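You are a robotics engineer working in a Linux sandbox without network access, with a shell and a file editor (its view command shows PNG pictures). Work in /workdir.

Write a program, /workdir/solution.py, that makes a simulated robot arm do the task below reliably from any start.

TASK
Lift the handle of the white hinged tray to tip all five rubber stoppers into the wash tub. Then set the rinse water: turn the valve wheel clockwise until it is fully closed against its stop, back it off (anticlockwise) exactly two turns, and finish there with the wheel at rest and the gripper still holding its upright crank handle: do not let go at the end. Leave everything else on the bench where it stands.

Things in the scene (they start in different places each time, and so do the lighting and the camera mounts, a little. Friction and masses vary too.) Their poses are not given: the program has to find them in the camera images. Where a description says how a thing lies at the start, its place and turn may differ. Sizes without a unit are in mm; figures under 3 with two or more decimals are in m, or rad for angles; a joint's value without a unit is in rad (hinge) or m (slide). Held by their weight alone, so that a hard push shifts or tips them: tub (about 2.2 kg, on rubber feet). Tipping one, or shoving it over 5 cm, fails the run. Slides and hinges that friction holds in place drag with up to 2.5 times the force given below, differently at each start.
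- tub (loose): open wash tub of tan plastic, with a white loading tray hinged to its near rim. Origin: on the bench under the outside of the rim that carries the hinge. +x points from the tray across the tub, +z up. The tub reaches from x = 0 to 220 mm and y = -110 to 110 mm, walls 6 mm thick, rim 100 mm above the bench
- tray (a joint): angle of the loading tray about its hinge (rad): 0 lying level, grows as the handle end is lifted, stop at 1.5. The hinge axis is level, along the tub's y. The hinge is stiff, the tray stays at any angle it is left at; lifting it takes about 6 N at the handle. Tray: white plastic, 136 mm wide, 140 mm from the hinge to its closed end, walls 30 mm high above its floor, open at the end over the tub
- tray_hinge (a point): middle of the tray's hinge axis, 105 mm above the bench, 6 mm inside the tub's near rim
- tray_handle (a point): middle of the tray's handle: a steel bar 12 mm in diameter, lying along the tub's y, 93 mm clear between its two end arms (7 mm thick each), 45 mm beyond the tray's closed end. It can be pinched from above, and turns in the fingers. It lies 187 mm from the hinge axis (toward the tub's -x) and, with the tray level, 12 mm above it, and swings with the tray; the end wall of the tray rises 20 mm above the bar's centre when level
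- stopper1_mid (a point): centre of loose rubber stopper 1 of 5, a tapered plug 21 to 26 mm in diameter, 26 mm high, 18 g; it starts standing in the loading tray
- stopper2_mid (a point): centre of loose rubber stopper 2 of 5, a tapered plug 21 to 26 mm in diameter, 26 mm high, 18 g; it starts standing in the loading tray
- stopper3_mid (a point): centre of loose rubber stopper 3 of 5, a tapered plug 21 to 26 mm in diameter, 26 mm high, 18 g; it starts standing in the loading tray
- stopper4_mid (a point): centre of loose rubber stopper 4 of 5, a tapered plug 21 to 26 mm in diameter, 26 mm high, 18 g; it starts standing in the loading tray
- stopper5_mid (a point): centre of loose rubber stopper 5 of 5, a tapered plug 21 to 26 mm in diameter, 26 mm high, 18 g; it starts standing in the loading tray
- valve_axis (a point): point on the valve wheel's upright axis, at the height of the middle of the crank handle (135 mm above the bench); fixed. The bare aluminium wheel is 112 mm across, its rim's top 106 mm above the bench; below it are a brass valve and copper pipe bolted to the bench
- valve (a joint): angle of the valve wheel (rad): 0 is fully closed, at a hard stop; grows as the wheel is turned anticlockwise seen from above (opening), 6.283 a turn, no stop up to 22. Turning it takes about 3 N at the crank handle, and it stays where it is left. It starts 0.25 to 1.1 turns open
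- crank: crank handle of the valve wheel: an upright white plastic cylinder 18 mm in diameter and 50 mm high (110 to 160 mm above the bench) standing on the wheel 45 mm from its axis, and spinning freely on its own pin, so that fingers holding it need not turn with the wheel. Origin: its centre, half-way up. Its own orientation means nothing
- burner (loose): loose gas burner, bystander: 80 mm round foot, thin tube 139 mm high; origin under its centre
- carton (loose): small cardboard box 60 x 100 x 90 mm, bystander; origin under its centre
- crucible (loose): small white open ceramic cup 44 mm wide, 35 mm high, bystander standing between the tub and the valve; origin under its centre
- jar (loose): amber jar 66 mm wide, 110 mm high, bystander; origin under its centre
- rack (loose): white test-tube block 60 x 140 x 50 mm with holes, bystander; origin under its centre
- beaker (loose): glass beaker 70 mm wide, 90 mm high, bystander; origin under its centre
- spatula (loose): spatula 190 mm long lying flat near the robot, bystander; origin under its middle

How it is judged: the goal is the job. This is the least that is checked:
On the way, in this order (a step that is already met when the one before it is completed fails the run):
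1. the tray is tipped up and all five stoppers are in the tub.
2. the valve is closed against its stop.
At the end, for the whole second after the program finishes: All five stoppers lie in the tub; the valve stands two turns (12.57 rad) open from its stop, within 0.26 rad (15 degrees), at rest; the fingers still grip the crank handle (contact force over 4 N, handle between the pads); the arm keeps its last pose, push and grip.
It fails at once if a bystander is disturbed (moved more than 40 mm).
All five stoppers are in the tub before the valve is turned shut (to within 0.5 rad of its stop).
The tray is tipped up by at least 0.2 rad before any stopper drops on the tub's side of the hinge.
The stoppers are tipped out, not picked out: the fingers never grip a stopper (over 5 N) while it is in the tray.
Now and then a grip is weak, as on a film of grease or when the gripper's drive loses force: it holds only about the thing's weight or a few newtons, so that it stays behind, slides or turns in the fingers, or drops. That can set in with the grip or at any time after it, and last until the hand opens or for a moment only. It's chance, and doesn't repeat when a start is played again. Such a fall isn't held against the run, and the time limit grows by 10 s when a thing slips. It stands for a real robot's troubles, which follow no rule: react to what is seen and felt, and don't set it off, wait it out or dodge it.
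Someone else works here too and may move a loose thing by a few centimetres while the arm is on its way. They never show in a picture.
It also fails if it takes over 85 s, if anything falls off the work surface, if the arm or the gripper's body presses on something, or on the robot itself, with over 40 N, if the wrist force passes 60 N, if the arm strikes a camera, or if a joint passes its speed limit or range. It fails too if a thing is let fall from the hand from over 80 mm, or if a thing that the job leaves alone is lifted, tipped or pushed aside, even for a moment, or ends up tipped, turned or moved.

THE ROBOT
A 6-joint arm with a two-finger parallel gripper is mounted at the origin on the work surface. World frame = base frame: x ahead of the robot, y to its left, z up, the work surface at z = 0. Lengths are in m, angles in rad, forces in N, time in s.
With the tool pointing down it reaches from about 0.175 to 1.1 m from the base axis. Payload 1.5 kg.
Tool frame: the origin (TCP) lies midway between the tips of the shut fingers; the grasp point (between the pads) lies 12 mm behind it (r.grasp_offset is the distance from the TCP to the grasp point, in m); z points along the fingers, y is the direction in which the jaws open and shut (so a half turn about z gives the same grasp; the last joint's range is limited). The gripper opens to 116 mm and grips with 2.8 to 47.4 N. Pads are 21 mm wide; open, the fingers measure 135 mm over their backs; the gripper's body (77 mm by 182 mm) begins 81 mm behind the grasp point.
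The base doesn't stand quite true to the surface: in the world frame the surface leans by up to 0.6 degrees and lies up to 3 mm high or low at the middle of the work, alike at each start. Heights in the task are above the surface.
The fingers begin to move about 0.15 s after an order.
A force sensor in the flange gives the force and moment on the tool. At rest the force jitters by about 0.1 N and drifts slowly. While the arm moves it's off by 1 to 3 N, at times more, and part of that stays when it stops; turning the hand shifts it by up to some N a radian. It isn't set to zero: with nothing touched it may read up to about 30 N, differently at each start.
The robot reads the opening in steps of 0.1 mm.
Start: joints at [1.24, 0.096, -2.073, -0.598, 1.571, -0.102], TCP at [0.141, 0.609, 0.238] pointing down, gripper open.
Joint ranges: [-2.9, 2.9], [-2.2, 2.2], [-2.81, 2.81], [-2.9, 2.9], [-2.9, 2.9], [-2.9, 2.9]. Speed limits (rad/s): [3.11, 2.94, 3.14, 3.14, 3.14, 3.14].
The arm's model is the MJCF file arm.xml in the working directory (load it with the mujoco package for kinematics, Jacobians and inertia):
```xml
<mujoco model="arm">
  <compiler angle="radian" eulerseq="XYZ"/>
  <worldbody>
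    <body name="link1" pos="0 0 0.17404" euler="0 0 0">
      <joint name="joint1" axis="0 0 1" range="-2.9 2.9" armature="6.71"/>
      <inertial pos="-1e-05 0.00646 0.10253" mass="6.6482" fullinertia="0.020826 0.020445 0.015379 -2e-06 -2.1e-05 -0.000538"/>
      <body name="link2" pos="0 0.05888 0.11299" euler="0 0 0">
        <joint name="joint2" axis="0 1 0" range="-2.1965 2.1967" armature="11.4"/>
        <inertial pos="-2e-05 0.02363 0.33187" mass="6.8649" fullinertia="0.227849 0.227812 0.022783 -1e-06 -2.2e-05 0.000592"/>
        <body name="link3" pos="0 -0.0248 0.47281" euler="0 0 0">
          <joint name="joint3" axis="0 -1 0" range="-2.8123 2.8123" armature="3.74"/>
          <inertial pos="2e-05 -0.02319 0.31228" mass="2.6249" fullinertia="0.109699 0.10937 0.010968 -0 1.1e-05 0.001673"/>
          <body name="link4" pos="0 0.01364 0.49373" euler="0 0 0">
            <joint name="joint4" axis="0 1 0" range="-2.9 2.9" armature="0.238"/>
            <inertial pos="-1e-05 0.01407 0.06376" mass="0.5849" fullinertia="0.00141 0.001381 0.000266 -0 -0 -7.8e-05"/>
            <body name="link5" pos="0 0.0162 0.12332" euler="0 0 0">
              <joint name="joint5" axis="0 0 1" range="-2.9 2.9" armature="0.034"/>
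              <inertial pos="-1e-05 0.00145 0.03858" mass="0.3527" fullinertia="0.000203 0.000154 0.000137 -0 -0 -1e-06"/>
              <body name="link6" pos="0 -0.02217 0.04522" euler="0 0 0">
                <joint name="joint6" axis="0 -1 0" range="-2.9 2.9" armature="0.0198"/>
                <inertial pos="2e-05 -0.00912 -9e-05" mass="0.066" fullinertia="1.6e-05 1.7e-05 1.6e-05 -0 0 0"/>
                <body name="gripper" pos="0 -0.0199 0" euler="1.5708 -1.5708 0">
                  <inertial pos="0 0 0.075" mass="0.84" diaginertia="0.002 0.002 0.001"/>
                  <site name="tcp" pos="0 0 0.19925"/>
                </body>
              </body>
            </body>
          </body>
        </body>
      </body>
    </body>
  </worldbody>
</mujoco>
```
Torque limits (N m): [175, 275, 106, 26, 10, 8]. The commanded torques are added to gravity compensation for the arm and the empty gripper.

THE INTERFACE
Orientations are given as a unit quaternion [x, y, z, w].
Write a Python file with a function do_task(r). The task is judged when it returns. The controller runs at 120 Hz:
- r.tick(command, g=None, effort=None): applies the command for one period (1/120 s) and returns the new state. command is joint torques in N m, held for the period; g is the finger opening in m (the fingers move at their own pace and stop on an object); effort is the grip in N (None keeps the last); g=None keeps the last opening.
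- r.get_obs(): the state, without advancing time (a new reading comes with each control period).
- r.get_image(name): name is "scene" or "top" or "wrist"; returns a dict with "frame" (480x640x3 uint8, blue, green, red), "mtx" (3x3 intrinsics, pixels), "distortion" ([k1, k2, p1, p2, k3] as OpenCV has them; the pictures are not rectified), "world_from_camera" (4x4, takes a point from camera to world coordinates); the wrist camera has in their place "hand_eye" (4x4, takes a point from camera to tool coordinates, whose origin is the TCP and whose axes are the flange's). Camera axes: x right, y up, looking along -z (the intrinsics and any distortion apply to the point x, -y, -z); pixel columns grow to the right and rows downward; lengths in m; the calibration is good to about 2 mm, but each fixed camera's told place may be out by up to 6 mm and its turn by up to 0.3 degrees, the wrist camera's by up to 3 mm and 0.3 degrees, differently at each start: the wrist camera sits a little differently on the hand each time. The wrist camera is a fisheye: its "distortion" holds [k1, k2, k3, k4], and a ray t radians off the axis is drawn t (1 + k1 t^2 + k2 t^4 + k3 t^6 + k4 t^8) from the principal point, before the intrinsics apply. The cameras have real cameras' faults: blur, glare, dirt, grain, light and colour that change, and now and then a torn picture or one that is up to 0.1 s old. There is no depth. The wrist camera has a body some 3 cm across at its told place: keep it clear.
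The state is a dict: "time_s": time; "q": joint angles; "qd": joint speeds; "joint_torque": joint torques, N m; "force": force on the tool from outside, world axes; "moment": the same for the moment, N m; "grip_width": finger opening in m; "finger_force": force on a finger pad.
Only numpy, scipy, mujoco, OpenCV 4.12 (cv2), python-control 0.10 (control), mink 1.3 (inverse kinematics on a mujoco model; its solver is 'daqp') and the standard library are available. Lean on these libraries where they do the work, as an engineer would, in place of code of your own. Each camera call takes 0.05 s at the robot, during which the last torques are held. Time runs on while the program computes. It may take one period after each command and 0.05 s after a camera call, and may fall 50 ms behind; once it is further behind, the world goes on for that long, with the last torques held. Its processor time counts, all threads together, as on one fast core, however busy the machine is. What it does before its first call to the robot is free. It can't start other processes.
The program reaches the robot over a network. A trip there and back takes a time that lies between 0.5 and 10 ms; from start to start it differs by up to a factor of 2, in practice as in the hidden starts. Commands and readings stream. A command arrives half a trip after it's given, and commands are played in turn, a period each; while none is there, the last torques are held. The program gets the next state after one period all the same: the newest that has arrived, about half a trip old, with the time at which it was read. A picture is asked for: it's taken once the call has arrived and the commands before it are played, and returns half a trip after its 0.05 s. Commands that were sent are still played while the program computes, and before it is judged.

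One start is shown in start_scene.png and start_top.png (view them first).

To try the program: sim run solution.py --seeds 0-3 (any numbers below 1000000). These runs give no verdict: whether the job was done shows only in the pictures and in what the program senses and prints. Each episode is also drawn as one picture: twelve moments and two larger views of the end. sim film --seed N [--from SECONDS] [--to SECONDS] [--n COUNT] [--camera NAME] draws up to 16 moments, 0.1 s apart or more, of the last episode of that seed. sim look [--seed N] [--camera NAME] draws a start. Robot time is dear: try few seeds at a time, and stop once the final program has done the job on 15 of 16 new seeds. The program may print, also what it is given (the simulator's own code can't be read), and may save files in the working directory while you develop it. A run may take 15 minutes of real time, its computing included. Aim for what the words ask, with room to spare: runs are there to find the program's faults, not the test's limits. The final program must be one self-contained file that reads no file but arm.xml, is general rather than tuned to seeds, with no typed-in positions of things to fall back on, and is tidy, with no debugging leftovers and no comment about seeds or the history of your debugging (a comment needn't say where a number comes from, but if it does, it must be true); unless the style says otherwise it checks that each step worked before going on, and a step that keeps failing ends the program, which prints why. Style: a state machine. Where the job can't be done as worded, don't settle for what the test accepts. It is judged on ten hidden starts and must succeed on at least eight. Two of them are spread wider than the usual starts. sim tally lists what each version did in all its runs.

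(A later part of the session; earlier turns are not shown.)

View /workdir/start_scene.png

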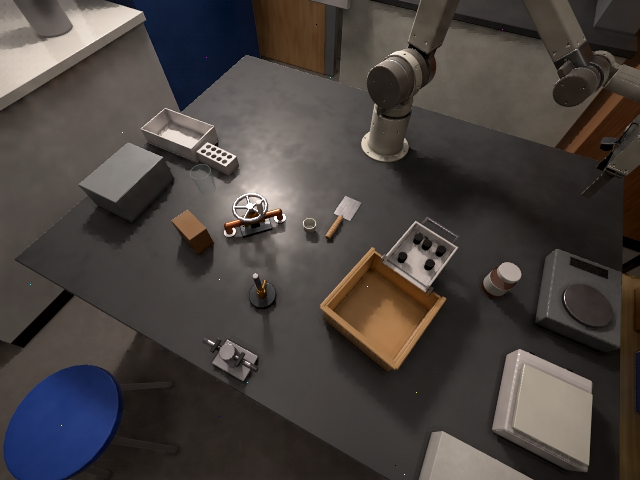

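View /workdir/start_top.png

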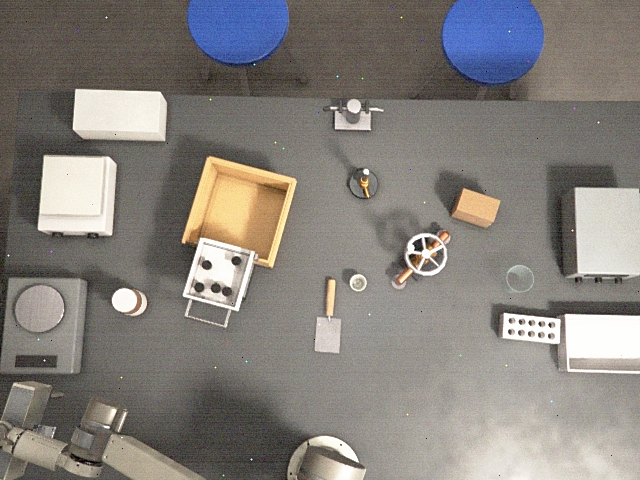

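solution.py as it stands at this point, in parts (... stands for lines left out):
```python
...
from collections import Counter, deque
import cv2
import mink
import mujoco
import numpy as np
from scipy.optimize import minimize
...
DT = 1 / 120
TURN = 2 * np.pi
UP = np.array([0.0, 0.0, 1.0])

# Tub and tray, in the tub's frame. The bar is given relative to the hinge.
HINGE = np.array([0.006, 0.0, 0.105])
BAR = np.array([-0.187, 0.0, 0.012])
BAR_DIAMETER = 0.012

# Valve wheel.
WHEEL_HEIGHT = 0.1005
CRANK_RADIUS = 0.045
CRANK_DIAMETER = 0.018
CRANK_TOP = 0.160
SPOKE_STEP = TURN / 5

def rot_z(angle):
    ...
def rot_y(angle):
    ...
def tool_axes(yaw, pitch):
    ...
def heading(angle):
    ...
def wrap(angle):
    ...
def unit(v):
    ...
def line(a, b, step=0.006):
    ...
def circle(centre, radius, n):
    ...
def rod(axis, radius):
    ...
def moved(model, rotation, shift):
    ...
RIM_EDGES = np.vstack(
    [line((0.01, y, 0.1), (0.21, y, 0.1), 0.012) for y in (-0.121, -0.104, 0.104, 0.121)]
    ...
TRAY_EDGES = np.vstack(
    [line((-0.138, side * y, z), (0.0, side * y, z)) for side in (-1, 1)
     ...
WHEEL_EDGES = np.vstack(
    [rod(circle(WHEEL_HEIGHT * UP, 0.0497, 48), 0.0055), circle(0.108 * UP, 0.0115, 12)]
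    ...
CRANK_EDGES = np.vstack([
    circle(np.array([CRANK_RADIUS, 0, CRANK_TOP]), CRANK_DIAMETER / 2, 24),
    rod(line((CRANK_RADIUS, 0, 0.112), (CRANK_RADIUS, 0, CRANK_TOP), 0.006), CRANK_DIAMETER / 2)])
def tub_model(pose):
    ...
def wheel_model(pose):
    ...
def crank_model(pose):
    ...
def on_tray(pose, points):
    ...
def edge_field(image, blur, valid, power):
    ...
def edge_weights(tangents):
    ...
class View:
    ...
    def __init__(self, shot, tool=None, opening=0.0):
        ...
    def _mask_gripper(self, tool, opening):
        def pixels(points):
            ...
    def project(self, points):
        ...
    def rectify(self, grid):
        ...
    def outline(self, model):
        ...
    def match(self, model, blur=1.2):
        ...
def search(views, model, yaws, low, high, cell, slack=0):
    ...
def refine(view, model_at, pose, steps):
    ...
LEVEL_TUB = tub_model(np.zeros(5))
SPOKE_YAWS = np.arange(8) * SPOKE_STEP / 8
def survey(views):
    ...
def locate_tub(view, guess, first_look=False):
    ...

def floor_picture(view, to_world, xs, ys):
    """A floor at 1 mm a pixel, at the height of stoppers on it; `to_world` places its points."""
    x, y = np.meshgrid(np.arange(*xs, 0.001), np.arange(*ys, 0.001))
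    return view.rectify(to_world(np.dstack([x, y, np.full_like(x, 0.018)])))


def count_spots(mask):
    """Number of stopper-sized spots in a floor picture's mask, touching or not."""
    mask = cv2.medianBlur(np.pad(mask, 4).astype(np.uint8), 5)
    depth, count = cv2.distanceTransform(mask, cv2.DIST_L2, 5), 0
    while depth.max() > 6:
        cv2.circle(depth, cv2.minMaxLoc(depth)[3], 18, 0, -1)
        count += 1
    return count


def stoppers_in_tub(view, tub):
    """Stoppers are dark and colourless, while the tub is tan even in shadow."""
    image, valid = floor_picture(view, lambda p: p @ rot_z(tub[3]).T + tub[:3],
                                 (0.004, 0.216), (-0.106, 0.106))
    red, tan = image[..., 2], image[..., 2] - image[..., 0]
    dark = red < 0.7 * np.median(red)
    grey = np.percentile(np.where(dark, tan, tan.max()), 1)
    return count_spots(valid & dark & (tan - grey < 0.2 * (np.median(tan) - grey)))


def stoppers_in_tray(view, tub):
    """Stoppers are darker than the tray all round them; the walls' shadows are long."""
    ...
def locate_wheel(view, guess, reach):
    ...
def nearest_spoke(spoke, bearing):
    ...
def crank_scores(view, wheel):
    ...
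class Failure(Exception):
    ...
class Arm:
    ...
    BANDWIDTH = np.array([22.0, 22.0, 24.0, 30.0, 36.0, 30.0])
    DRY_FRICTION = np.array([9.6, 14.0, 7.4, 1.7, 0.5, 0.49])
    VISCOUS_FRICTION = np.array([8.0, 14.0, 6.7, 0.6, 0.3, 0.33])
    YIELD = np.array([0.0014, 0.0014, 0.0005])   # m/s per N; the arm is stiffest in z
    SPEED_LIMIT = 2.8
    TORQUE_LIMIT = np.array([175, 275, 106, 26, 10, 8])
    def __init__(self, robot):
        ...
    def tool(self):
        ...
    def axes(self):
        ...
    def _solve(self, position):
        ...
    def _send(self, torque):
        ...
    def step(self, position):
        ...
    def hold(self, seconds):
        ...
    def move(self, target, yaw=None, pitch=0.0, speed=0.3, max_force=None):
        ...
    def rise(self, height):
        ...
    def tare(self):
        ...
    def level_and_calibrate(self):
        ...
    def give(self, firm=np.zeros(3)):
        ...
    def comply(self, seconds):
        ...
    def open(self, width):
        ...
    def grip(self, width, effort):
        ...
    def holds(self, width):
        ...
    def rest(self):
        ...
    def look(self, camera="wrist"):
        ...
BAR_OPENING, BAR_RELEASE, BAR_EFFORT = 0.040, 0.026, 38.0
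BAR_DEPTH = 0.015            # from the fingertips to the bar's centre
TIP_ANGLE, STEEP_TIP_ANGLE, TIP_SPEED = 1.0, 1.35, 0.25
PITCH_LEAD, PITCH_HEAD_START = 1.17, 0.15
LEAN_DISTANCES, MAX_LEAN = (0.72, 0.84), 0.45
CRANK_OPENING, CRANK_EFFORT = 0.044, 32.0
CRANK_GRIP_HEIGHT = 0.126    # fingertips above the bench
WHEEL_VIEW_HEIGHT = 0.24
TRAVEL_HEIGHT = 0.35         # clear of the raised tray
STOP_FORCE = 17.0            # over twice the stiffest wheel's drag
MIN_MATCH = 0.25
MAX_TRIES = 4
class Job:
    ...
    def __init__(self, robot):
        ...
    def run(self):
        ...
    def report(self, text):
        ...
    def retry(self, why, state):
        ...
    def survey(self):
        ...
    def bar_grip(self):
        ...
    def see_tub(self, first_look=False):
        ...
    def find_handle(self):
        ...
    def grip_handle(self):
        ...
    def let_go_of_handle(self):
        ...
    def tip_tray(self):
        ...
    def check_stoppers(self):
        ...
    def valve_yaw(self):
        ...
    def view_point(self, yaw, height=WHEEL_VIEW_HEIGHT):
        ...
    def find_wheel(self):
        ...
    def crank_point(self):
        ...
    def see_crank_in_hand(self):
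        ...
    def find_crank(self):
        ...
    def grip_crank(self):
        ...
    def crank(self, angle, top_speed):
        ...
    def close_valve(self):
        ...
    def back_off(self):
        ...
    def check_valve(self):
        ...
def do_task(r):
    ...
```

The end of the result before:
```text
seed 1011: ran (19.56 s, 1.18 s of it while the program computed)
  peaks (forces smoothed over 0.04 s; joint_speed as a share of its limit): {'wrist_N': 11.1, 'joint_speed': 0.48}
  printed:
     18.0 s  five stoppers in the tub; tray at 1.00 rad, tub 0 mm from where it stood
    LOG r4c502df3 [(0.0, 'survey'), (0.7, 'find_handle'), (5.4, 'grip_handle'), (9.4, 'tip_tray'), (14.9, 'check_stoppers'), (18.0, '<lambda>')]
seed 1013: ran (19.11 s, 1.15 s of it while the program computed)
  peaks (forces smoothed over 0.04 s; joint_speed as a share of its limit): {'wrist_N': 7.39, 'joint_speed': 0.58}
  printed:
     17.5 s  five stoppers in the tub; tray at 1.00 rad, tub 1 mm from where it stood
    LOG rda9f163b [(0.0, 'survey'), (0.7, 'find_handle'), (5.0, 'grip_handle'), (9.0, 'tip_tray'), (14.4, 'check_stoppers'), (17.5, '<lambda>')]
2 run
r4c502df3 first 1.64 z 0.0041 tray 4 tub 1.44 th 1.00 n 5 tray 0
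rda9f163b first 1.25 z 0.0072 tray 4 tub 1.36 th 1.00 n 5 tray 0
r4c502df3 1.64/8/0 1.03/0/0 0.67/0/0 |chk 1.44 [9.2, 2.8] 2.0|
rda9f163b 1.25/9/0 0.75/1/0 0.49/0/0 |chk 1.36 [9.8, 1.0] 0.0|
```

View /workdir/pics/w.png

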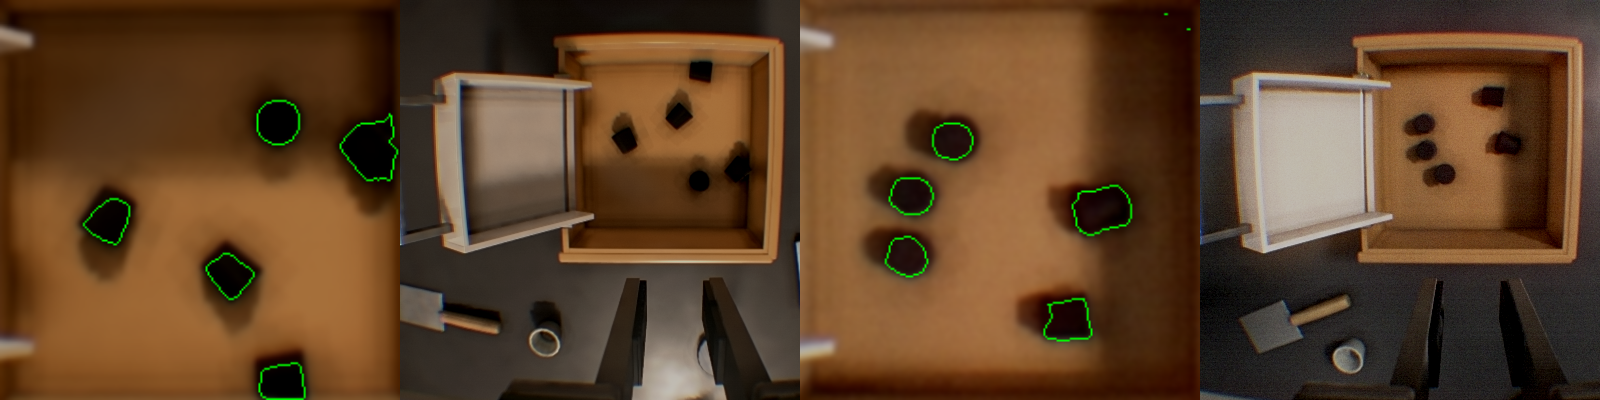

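```bash
cd /workdir; ls pics/film_*_1013.png; cat > dev/cnt.py <<'E'
import sys,pickle,glob;sys.path.insert(0,'.')
import solution as SS
from solution import *
old=SS.count_spots;M=[];SS.count_spots=lambda m:M.append(m) or 0
for f in glob.glob('data/*/r*.pk')+glob.glob('data/r*.pk'):
    if f=='data/old/r48d32347.pk': continue
    for d in pickle.load(open(f,'rb'))[1]:
        if d['state']=='check_stoppers':
            v=View(d['shot'],d['tool'],d['opening']);stoppers_in_tub(v,locate_tub(v,d['tub'])[0])
def new(mask,A=560,add=220):
    mask=cv2.medianBlur(np.pad(mask,4).astype('u1'),5)
    mask=cv2.morphologyEx(mask,cv2.MORPH_OPEN,cv2.getStructuringElement(cv2.MORPH_ELLIPSE,(13,13)))
    a=cv2.connectedComponentsWithStats(mask)[2][1:,4];return int(np.maximum(1,(a+add)//A).sum()),a
S=[]
for m in M:
    n,a=new(m);print(old(m),n,np.sort(a))
    if len(a)==5:
        mm=cv2.medianBlur(np.pad(m,30).astype('u1'),5);k,l,st,c=cv2.connectedComponentsWithStats(mm)
        S.append([np.argwhere(l==i)-c[i][::-1] for i in range(1,k) if st[i,4]>250])
rng=np.random.default_rng(0)
for n in(2,3,4):
    r=[]
    for t in range(200):
        s=S[rng.integers(len(S))];m=np.zeros((220,220),bool)
        for i in rng.permutation(len(s))[:n]:
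            a=rng.uniform(0,7)
            for dist in range(0,70):
                p=np.round(s[i]+110+dist*heading(a)[:2]).astype(int)
                if m[tuple(p.T)].mean()<.03: break
            m[tuple(p.T)]=1
        m=cv2.morphologyEx(m.astype('u1'),cv2.MORPH_CLOSE,np.ones((5,5),'u1'));r.append((old(m),new(m)[0],max(old(m),new(m)[0])))
    print(n,'under',(np.array(r)<n).mean(0),'over',(np.array(r)>n).mean(0))
E
python dev/cnt.py; cp $(ls pics/film_*_1013.png | sort -V| head -1) pics/o.png
```

View /workdir/pics/o.png

```text
pics/film_66_1013.png
pics/film_68_1013.png
5 5 [311 328 338 402 562]
5 5 [396 468 477 619 659]
5 5 [ 406  549  585 1162]
5 4 [377 390 519 809]
5 5 [285 427 430 457 673]
5 5 [492 600 686 689 734]
5 5 [473 506 510 541 602]
5 4 [ 507  531 1415]
5 5 [349 451 530 900]
5 5 [327 434 533 918]
5 5 [385 463 518 931]
5 5 [390 444 512 902]
5 5 [410 445 495 602 606]
5 5 [456 463 502 560 658]
5 5 [ 378  420  510 1223]
5 5 [ 466  501  530 1048]
5 5 [ 368  406  604 1166]
5 5 [486 489 490 503 621]
5 5 [421 448 477 998]
5 5 [418 451 501 541 649]
5 5 [ 602 1134 1225]
5 5 [374 400 463 518 575]
5 5 [ 316  427  461 1221]
5 5 [285 315 363 395 537]
5 5 [341 354 363 422 628]
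5 5 [364 383 384 445 681]
2 under [0.    0.235 0.   ] over [0.11 0.11 0.11]
3 under [0.015 0.36  0.015] over [0.185 0.145 0.205]
4 under [0.035 0.42  0.035] over [0.33  0.295 0.355]
```

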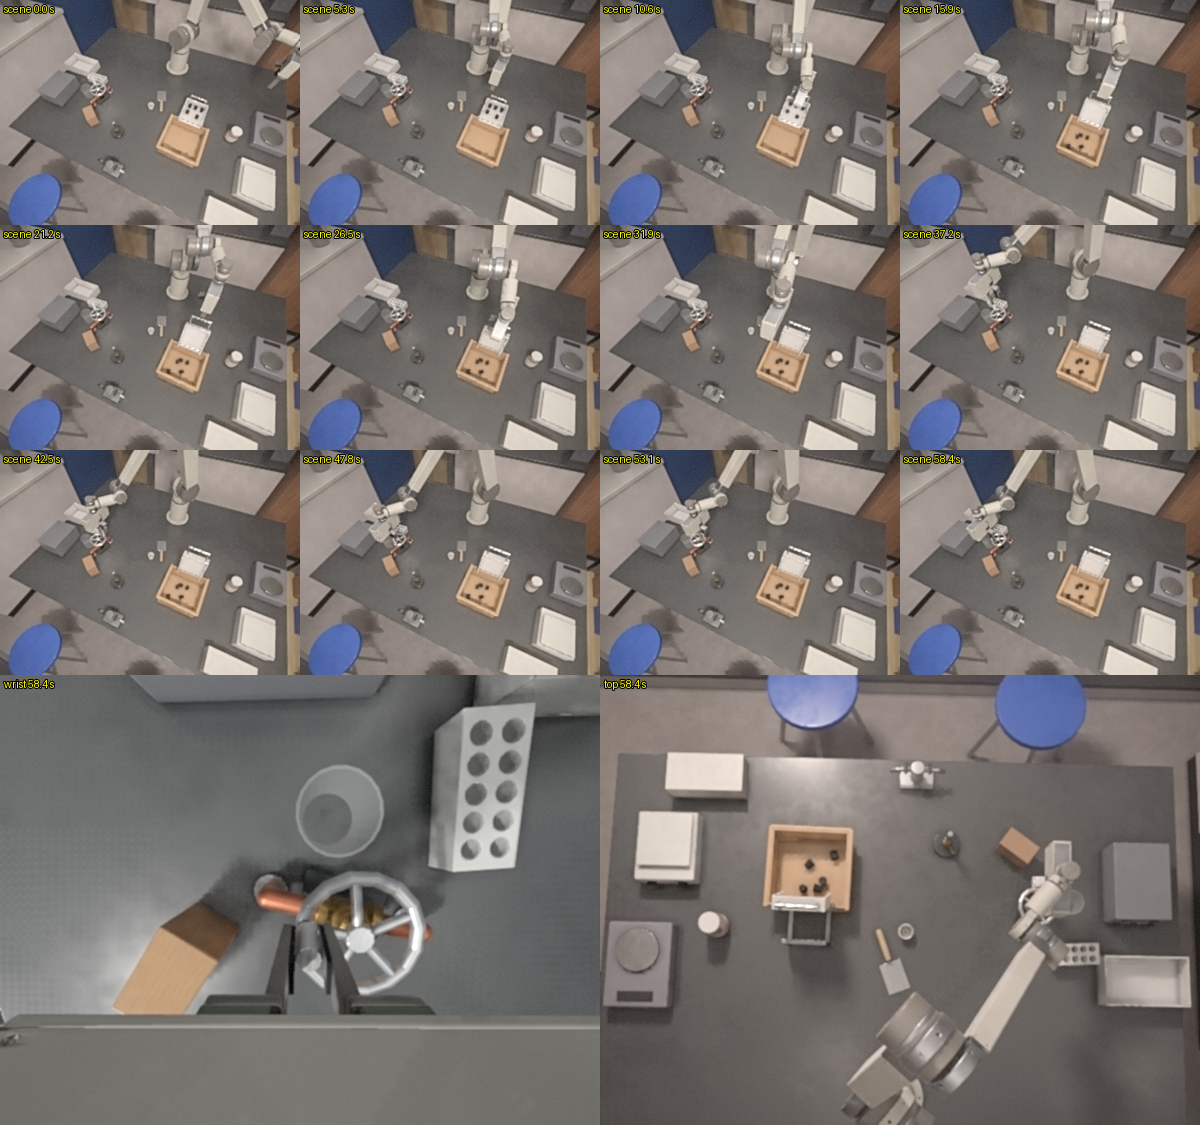

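```bash
cd /workdir; python - <<'E'
s=open('dev/part2.py').read()
i=s.index("def count_spots");j=s.index("def stoppers_in_tub")
s=s[:i]+'''def count_spots(mask):
    """Number of stoppers in a floor picture's mask; a clump counts by its lobes or its area."""
    mask = cv2.medianBlur(np.pad(mask, 4).astype(np.uint8), 5)
    mask = cv2.morphologyEx(mask, cv2.MORPH_OPEN, cv2.getStructuringElement(cv2.MORPH_ELLIPSE, (11, 11)))
    n_labels, labels = cv2.connectedComponents(mask)
    count = 0
    for label in range(1, n_labels):
        clump = (labels == label).astype(np.uint8)
        depth, lobes = cv2.distanceTransform(clump, cv2.DIST_L2, 5), 0
        while depth.max() > 6:
            cv2.circle(depth, cv2.minMaxLoc(depth)[3], 17, 0, -1)
            lobes += 1
        count += max(lobes, round(cv2.countNonZero(clump) / STOPPER_AREA))
    return count


'''+s[j:]
s=s.replace("< 0.2 * (np.median(tan)","< 0.25 * (np.median(tan)")
open('dev/part2.py','w').write(s)
s=open('dev/part1.py').read()
s=s.replace("BAR_DIAMETER = 0.012\n","BAR_DIAMETER = 0.012\nSTOPPER_AREA = 530           # mm^2, seen from above\n")
open('dev/part1.py','w').write(s)
E
cat dev/part1.py dev/part2.py > solution.py
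cat > dev/cnt.py <<'E'
import sys,pickle,glob;sys.path[:0]=['.','data']
import solution as N,v13 as O
from solution import *
oc,nc=O.count_spots,N.count_spots;S=[];R=[];T=[]
for f in glob.glob('data/*/r*.pk')+glob.glob('data/r*.pk'):
    if f=='data/old/r48d32347.pk': continue
    for d in pickle.load(open(f,'rb'))[1]:
        if d['state']=='check_stoppers':
            v=View(d['shot'],d['tool'],d['opening']);p=locate_tub(v,d['tub'])[0]
            O.count_spots,N.count_spots=oc,nc;R.append(N.stoppers_in_tub(v,p));T.append(N.stoppers_in_tray(v,p))
            O.count_spots=N.count_spots=lambda m:cv2.medianBlur(np.pad(m,30).astype('u1'),5);s=[]
            for X in(O,N):
                k,l,st,c=cv2.connectedComponentsWithStats(X.stoppers_in_tub(v,p));s.append([np.argwhere(l==i)-c[i][::-1] for i in range(1,k) if st[i,4]>250])
            if len(s[0])==len(s[1])==5:S.append(s)
print(R,T,len(S))
rng=np.random.default_rng(0)
for n in(2,3):
  for ov in(.03,.15,.25):
    r=[]
    for t in range(200):
        s=S[rng.integers(len(S))];m=np.zeros((2,220,220),bool)
        for i in rng.permutation(5)[:n]:
            a=rng.uniform(0,7)
            for dist in range(0,70):
                p=[np.round(x[i]+110+dist*heading(a)[:2]).astype(int) for x in s]
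                if m[0][tuple(p[0].T)].mean()<ov: break
            for k in(0,1):m[k][tuple(p[k].T)]=1
        m=[cv2.morphologyEx(x.astype('u1'),cv2.MORPH_CLOSE,np.ones((5,5),'u1')) for x in m];r.append((oc(m[0]),nc(m[1])))
    print(n,ov,'under old,new',(np.array(r)<n).mean(0),'over',(np.array(r)>n).mean(0))
E
python dev/cnt.py
```

```text
[5, 5, 5, 5, 5, 5, 5, 5, 5, 5, 5, 5, 5, 5, 6, 5, 5, 5, 5, 5, 5, 5, 6, 5, 5, 5] [0, 0, 0, 0, 0, 0, 0, 0, 0, 0, 0, 0, 0, 0, 0, 0, 0, 0, 0, 0, 0, 0, 0, 0, 0, 0] 10
2 0.03 under old,new [0. 0.] over [0.    0.055]
2 0.15 under old,new [0.045 0.005] over [0.   0.07]
2 0.25 under old,new [0.235 0.1  ] over [0.    0.055]
3 0.03 under old,new [0.025 0.005] over [0.01 0.18]
3 0.15 under old,new [0.215 0.105] over [0.04  0.115]
3 0.25 under old,new [0.5  0.23] over [0.015 0.045]
```

```bash
cd /workdir; sim run solution.py --seeds 2000-2015 | tee data/final3.txt | grep -v -e drawn -e printed; sim tally | tail -2; python - <<'E'
import cv2,glob,numpy as np
F=sorted(glob.glob('pics/film_*_20[01][0-9].png'),key=lambda f:f[-8:]);o=[]
for f in F:
    im=cv2.imread(f);o.append(np.hstack([im[780:1080,200:440],im[730:1030,700:1060]]))
cv2.imwrite('pics/e0.png',np.vstack([np.hstack(o[i:i+4]) for i in range(0,16,4)]))
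E
grep -n -i -e seed -e "print(" solution.py; wc -l solution.py
```

View /workdir/pics/e0.png

```text
seed 2000: ran (45.52 s, 1.69 s of it while the program computed)
  peaks (forces smoothed over 0.04 s; joint_speed as a share of its limit): {'wrist_N': 20.39, 'joint_speed': 0.67}
     18.6 s  five stoppers in the tub; tray at 1.01 rad, tub 0 mm from where it stood
     34.4 s  valve closed against its stop
     44.2 s  done: valve 1.997 turns open, crank held with 32 N
seed 2001: ran (45.24 s, 1.62 s of it while the program computed)
  peaks (forces smoothed over 0.04 s; joint_speed as a share of its limit): {'wrist_N': 19.34, 'joint_speed': 0.67}
     17.6 s  five stoppers in the tub; tray at 1.00 rad, tub 1 mm from where it stood
     34.1 s  valve closed against its stop
     43.9 s  done: valve 1.999 turns open, crank held with 32 N
seed 2002: ran (47.53 s, 1.52 s of it while the program computed)
  peaks (forces smoothed over 0.04 s; joint_speed as a share of its limit): {'wrist_N': 20.43, 'joint_speed': 0.67}
     18.6 s  five stoppers in the tub; tray at 1.01 rad, tub 1 mm from where it stood
     36.4 s  valve closed against its stop
     46.2 s  done: valve 2.000 turns open, crank held with 32 N
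seed 2003: ran (43.32 s, 1.34 s of it while the program computed)
  peaks (forces smoothed over 0.04 s; joint_speed as a share of its limit): {'wrist_N': 22.3, 'joint_speed': 0.67}
     18.2 s  five stoppers in the tub; tray at 1.01 rad, tub 2 mm from where it stood
     32.2 s  valve closed against its stop
     42.0 s  done: valve 2.002 turns open, crank held with 32 N
seed 2004: ran (47.24 s, 1.34 s of it while the program computed)
  peaks (forces smoothed over 0.04 s; joint_speed as a share of its limit): {'wrist_N': 19.12, 'joint_speed': 0.67}
     18.1 s  five stoppers in the tub; tray at 1.00 rad, tub 2 mm from where it stood
     36.2 s  valve closed against its stop
     45.9 s  done: valve 2.004 turns open, crank held with 32 N
seed 2005: ran (46.78 s, 1.43 s of it while the program computed)
  peaks (forces smoothed over 0.04 s; joint_speed as a share of its limit): {'wrist_N': 21.61, 'joint_speed': 0.67}
     17.7 s  five stoppers in the tub; tray at 1.00 rad, tub 1 mm from where it stood
     35.6 s  valve closed against its stop
     45.5 s  done: valve 2.003 turns open, crank held with 32 N
seed 2006: ran (44.78 s, 1.27 s of it while the program computed)
  peaks (forces smoothed over 0.04 s; joint_speed as a share of its limit): {'wrist_N': 20.02, 'joint_speed': 0.67}
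     17.8 s  five stoppers in the tub; tray at 1.01 rad, tub 3 mm from where it stood
     33.7 s  valve closed against its stop
     43.5 s  done: valve 2.003 turns open, crank held with 32 N
seed 2007: ran (46.29 s, 1.4 s of it while the program computed)
  peaks (forces smoothed over 0.04 s; joint_speed as a share of its limit): {'wrist_N': 23.92, 'joint_speed': 0.67}
     18.4 s  five stoppers in the tub; tray at 1.01 rad, tub 0 mm from where it stood
     35.2 s  valve closed against its stop
     45.0 s  done: valve 2.001 turns open, crank held with 32 N
seed 2008: ran (43.85 s, 1.46 s of it while the program computed)
  peaks (forces smoothed over 0.04 s; joint_speed as a share of its limit): {'wrist_N': 20.87, 'joint_speed': 0.67}
     17.8 s  five stoppers in the tub; tray at 1.01 rad, tub 1 mm from where it stood
     32.7 s  valve closed against its stop
     42.5 s  done: valve 2.003 turns open, crank held with 32 N
seed 2009: ran (44.53 s, 1.33 s of it while the program computed)
  peaks (forces smoothed over 0.04 s; joint_speed as a share of its limit): {'wrist_N': 20.47, 'joint_speed': 0.67}
     17.7 s  five stoppers in the tub; tray at 1.01 rad, tub 1 mm from where it stood
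     33.4 s  valve closed against its stop
     43.2 s  done: valve 2.004 turns open, crank held with 32 N
seed 2010: ran (44.75 s, 1.53 s of it while the program computed)
  peaks (forces smoothed over 0.04 s; joint_speed as a share of its limit): {'wrist_N': 23.55, 'joint_speed': 0.67}
     17.9 s  five stoppers in the tub; tray at 1.01 rad, tub 2 mm from where it stood
     33.6 s  valve closed against its stop
     43.5 s  done: valve 2.007 turns open, crank held with 32 N
seed 2011: ran (44.52 s, 1.34 s of it while the program computed)
  peaks (forces smoothed over 0.04 s; joint_speed as a share of its limit): {'wrist_N': 19.51, 'joint_speed': 0.67}
     18.0 s  five stoppers in the tub; tray at 1.00 rad, tub 1 mm from where it stood
     33.4 s  valve closed against its stop
     43.2 s  done: valve 2.008 turns open, crank held with 32 N
seed 2012: ran (46.65 s, 1.42 s of it while the program computed)
  peaks (forces smoothed over 0.04 s; joint_speed as a share of its limit): {'wrist_N': 20.3, 'joint_speed': 0.67}
     17.9 s  five stoppers in the tub; tray at 1.00 rad, tub 1 mm from where it stood
     34.4 s  valve closed against its stop
     44.2 s  valve not at two turns; trying again
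     45.4 s  done: valve 2.001 turns open, crank held with 32 N
seed 2013: ran (46.76 s, 1.67 s of it while the program computed)
  peaks (forces smoothed over 0.04 s; joint_speed as a share of its limit): {'wrist_N': 19.58, 'joint_speed': 0.67}
     17.8 s  five stoppers in the tub; tray at 1.00 rad, tub 1 mm from where it stood
     35.6 s  valve closed against its stop
     45.5 s  done: valve 2.005 turns open, crank held with 32 N
seed 2014: ran (47.22 s, 1.51 s of it while the program computed)
  peaks (forces smoothed over 0.04 s; joint_speed as a share of its limit): {'wrist_N': 19.86, 'joint_speed': 0.67}
     18.1 s  five stoppers in the tub; tray at 1.00 rad, tub 1 mm from where it stood
     36.1 s  valve closed against its stop
     45.9 s  done: valve 2.003 turns open, crank held with 32 N
seed 2015: ran (45.41 s, 1.4 s of it while the program computed)
  peaks (forces smoothed over 0.04 s; joint_speed as a share of its limit): {'wrist_N': 18.92, 'joint_speed': 0.68}
     18.2 s  five stoppers in the tub; tray at 1.00 rad, tub 2 mm from where it stood
     34.3 s  valve closed against its stop
     44.1 s  done: valve 2.001 turns open, crank held with 32 N
16 run
version 14, dev/logged.py: 2 runs, on seeds 1011,1013; peak wrist force 11 N, highest fall 96 mm, largest shift of a thing to be left alone 0 mm
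version 15, solution.py as it stands: 16 runs, on seeds 2000-2015; peak wrist force 24 N, highest fall 114 mm, largest shift of a thing to be left alone 0 mm
569:        print(f"{self.arm.obs['time_s']:5.1f} s  {text}")
817 solution.py
```

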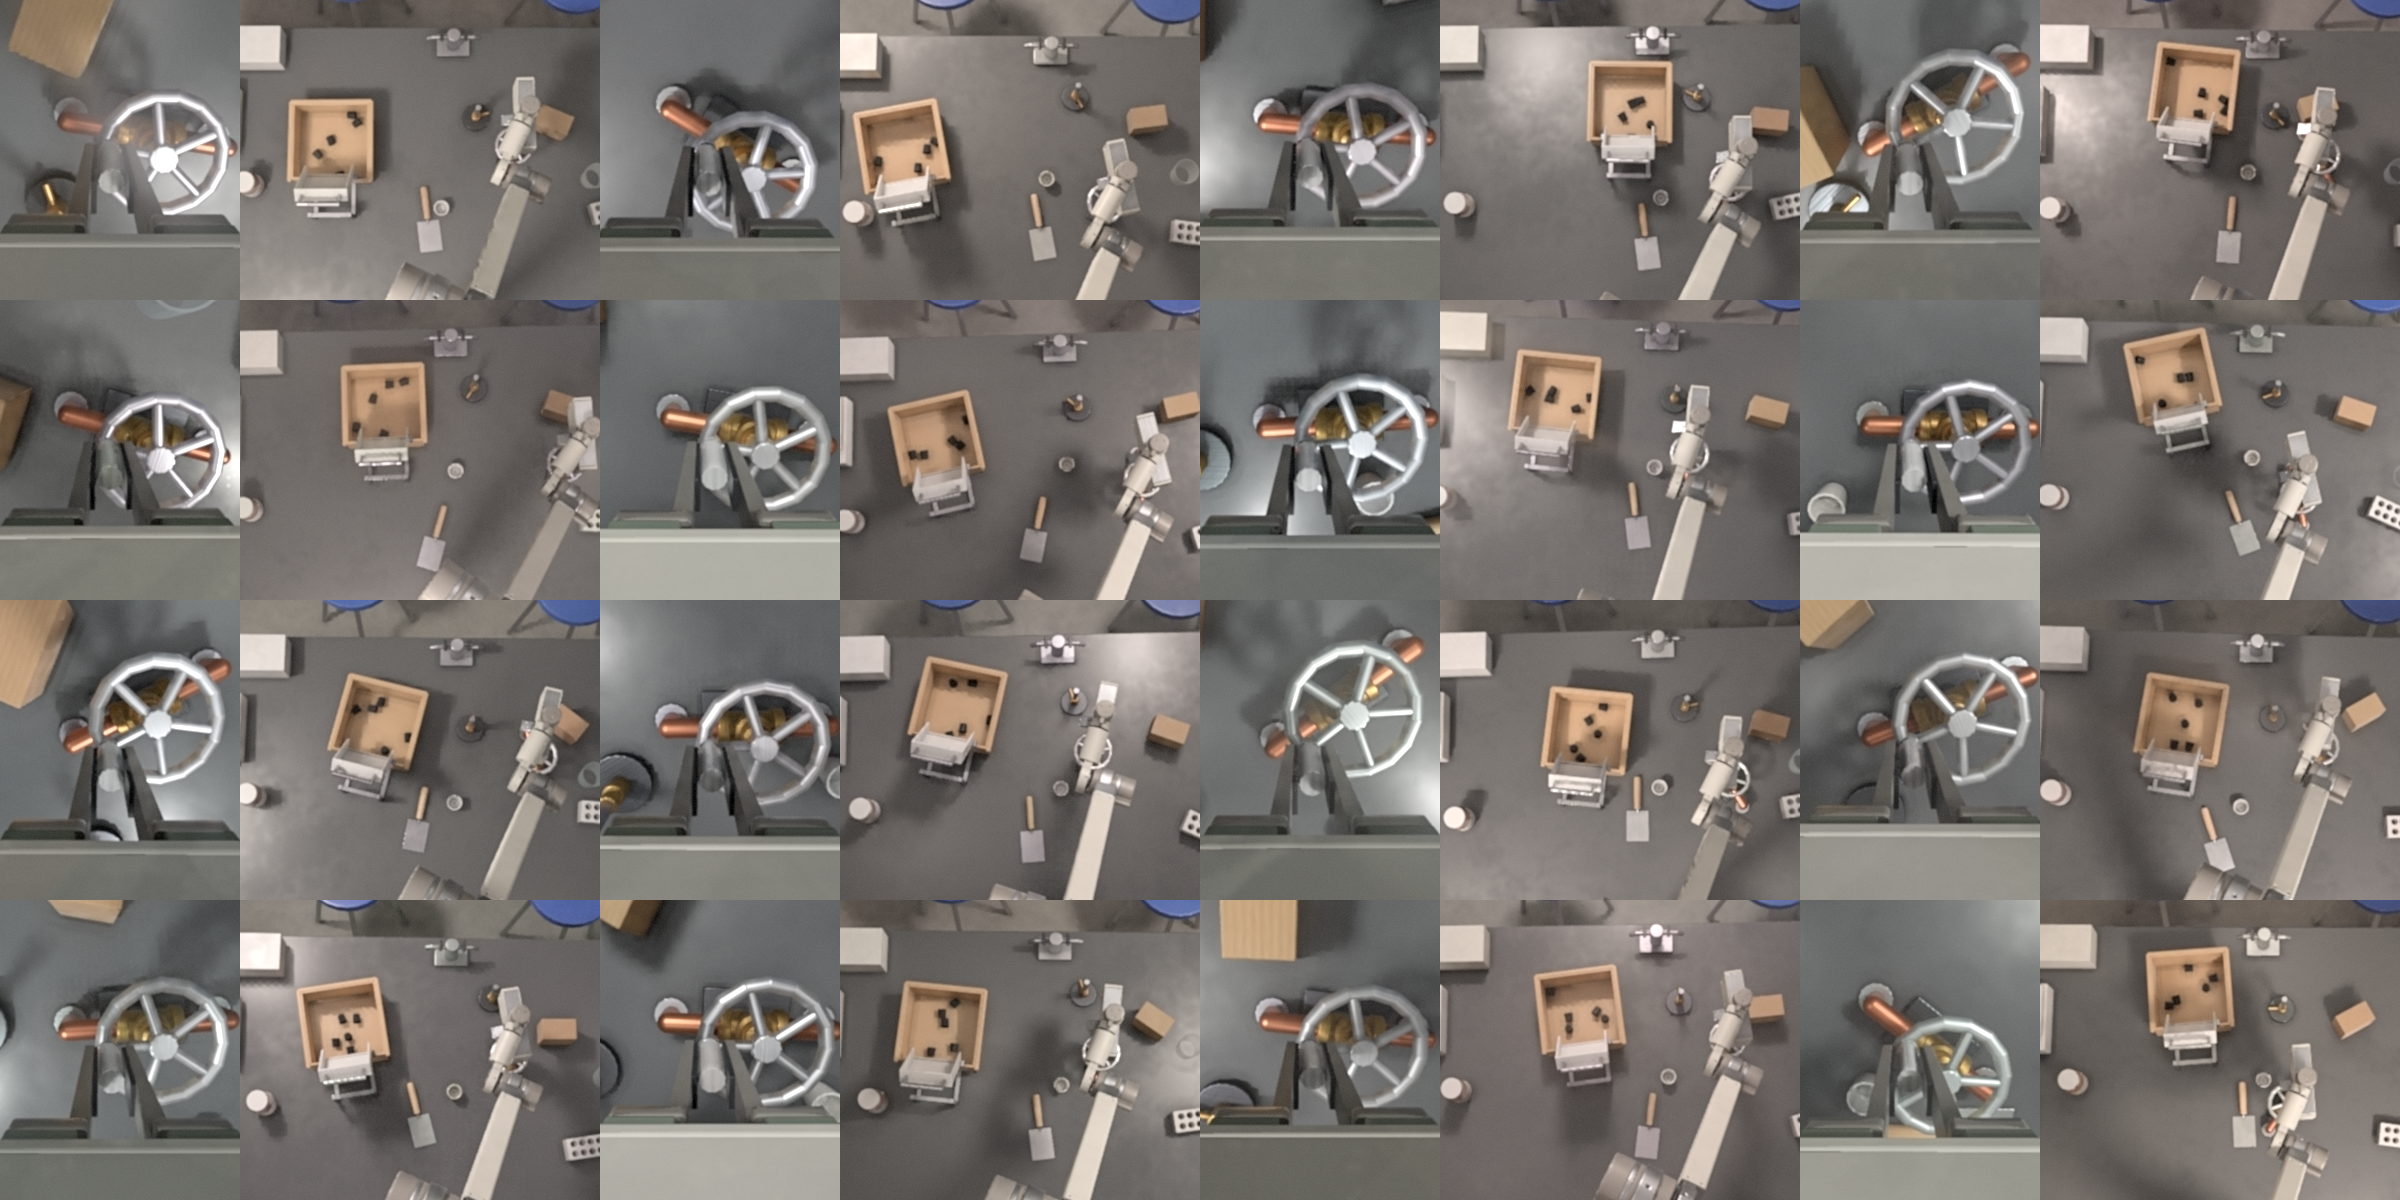

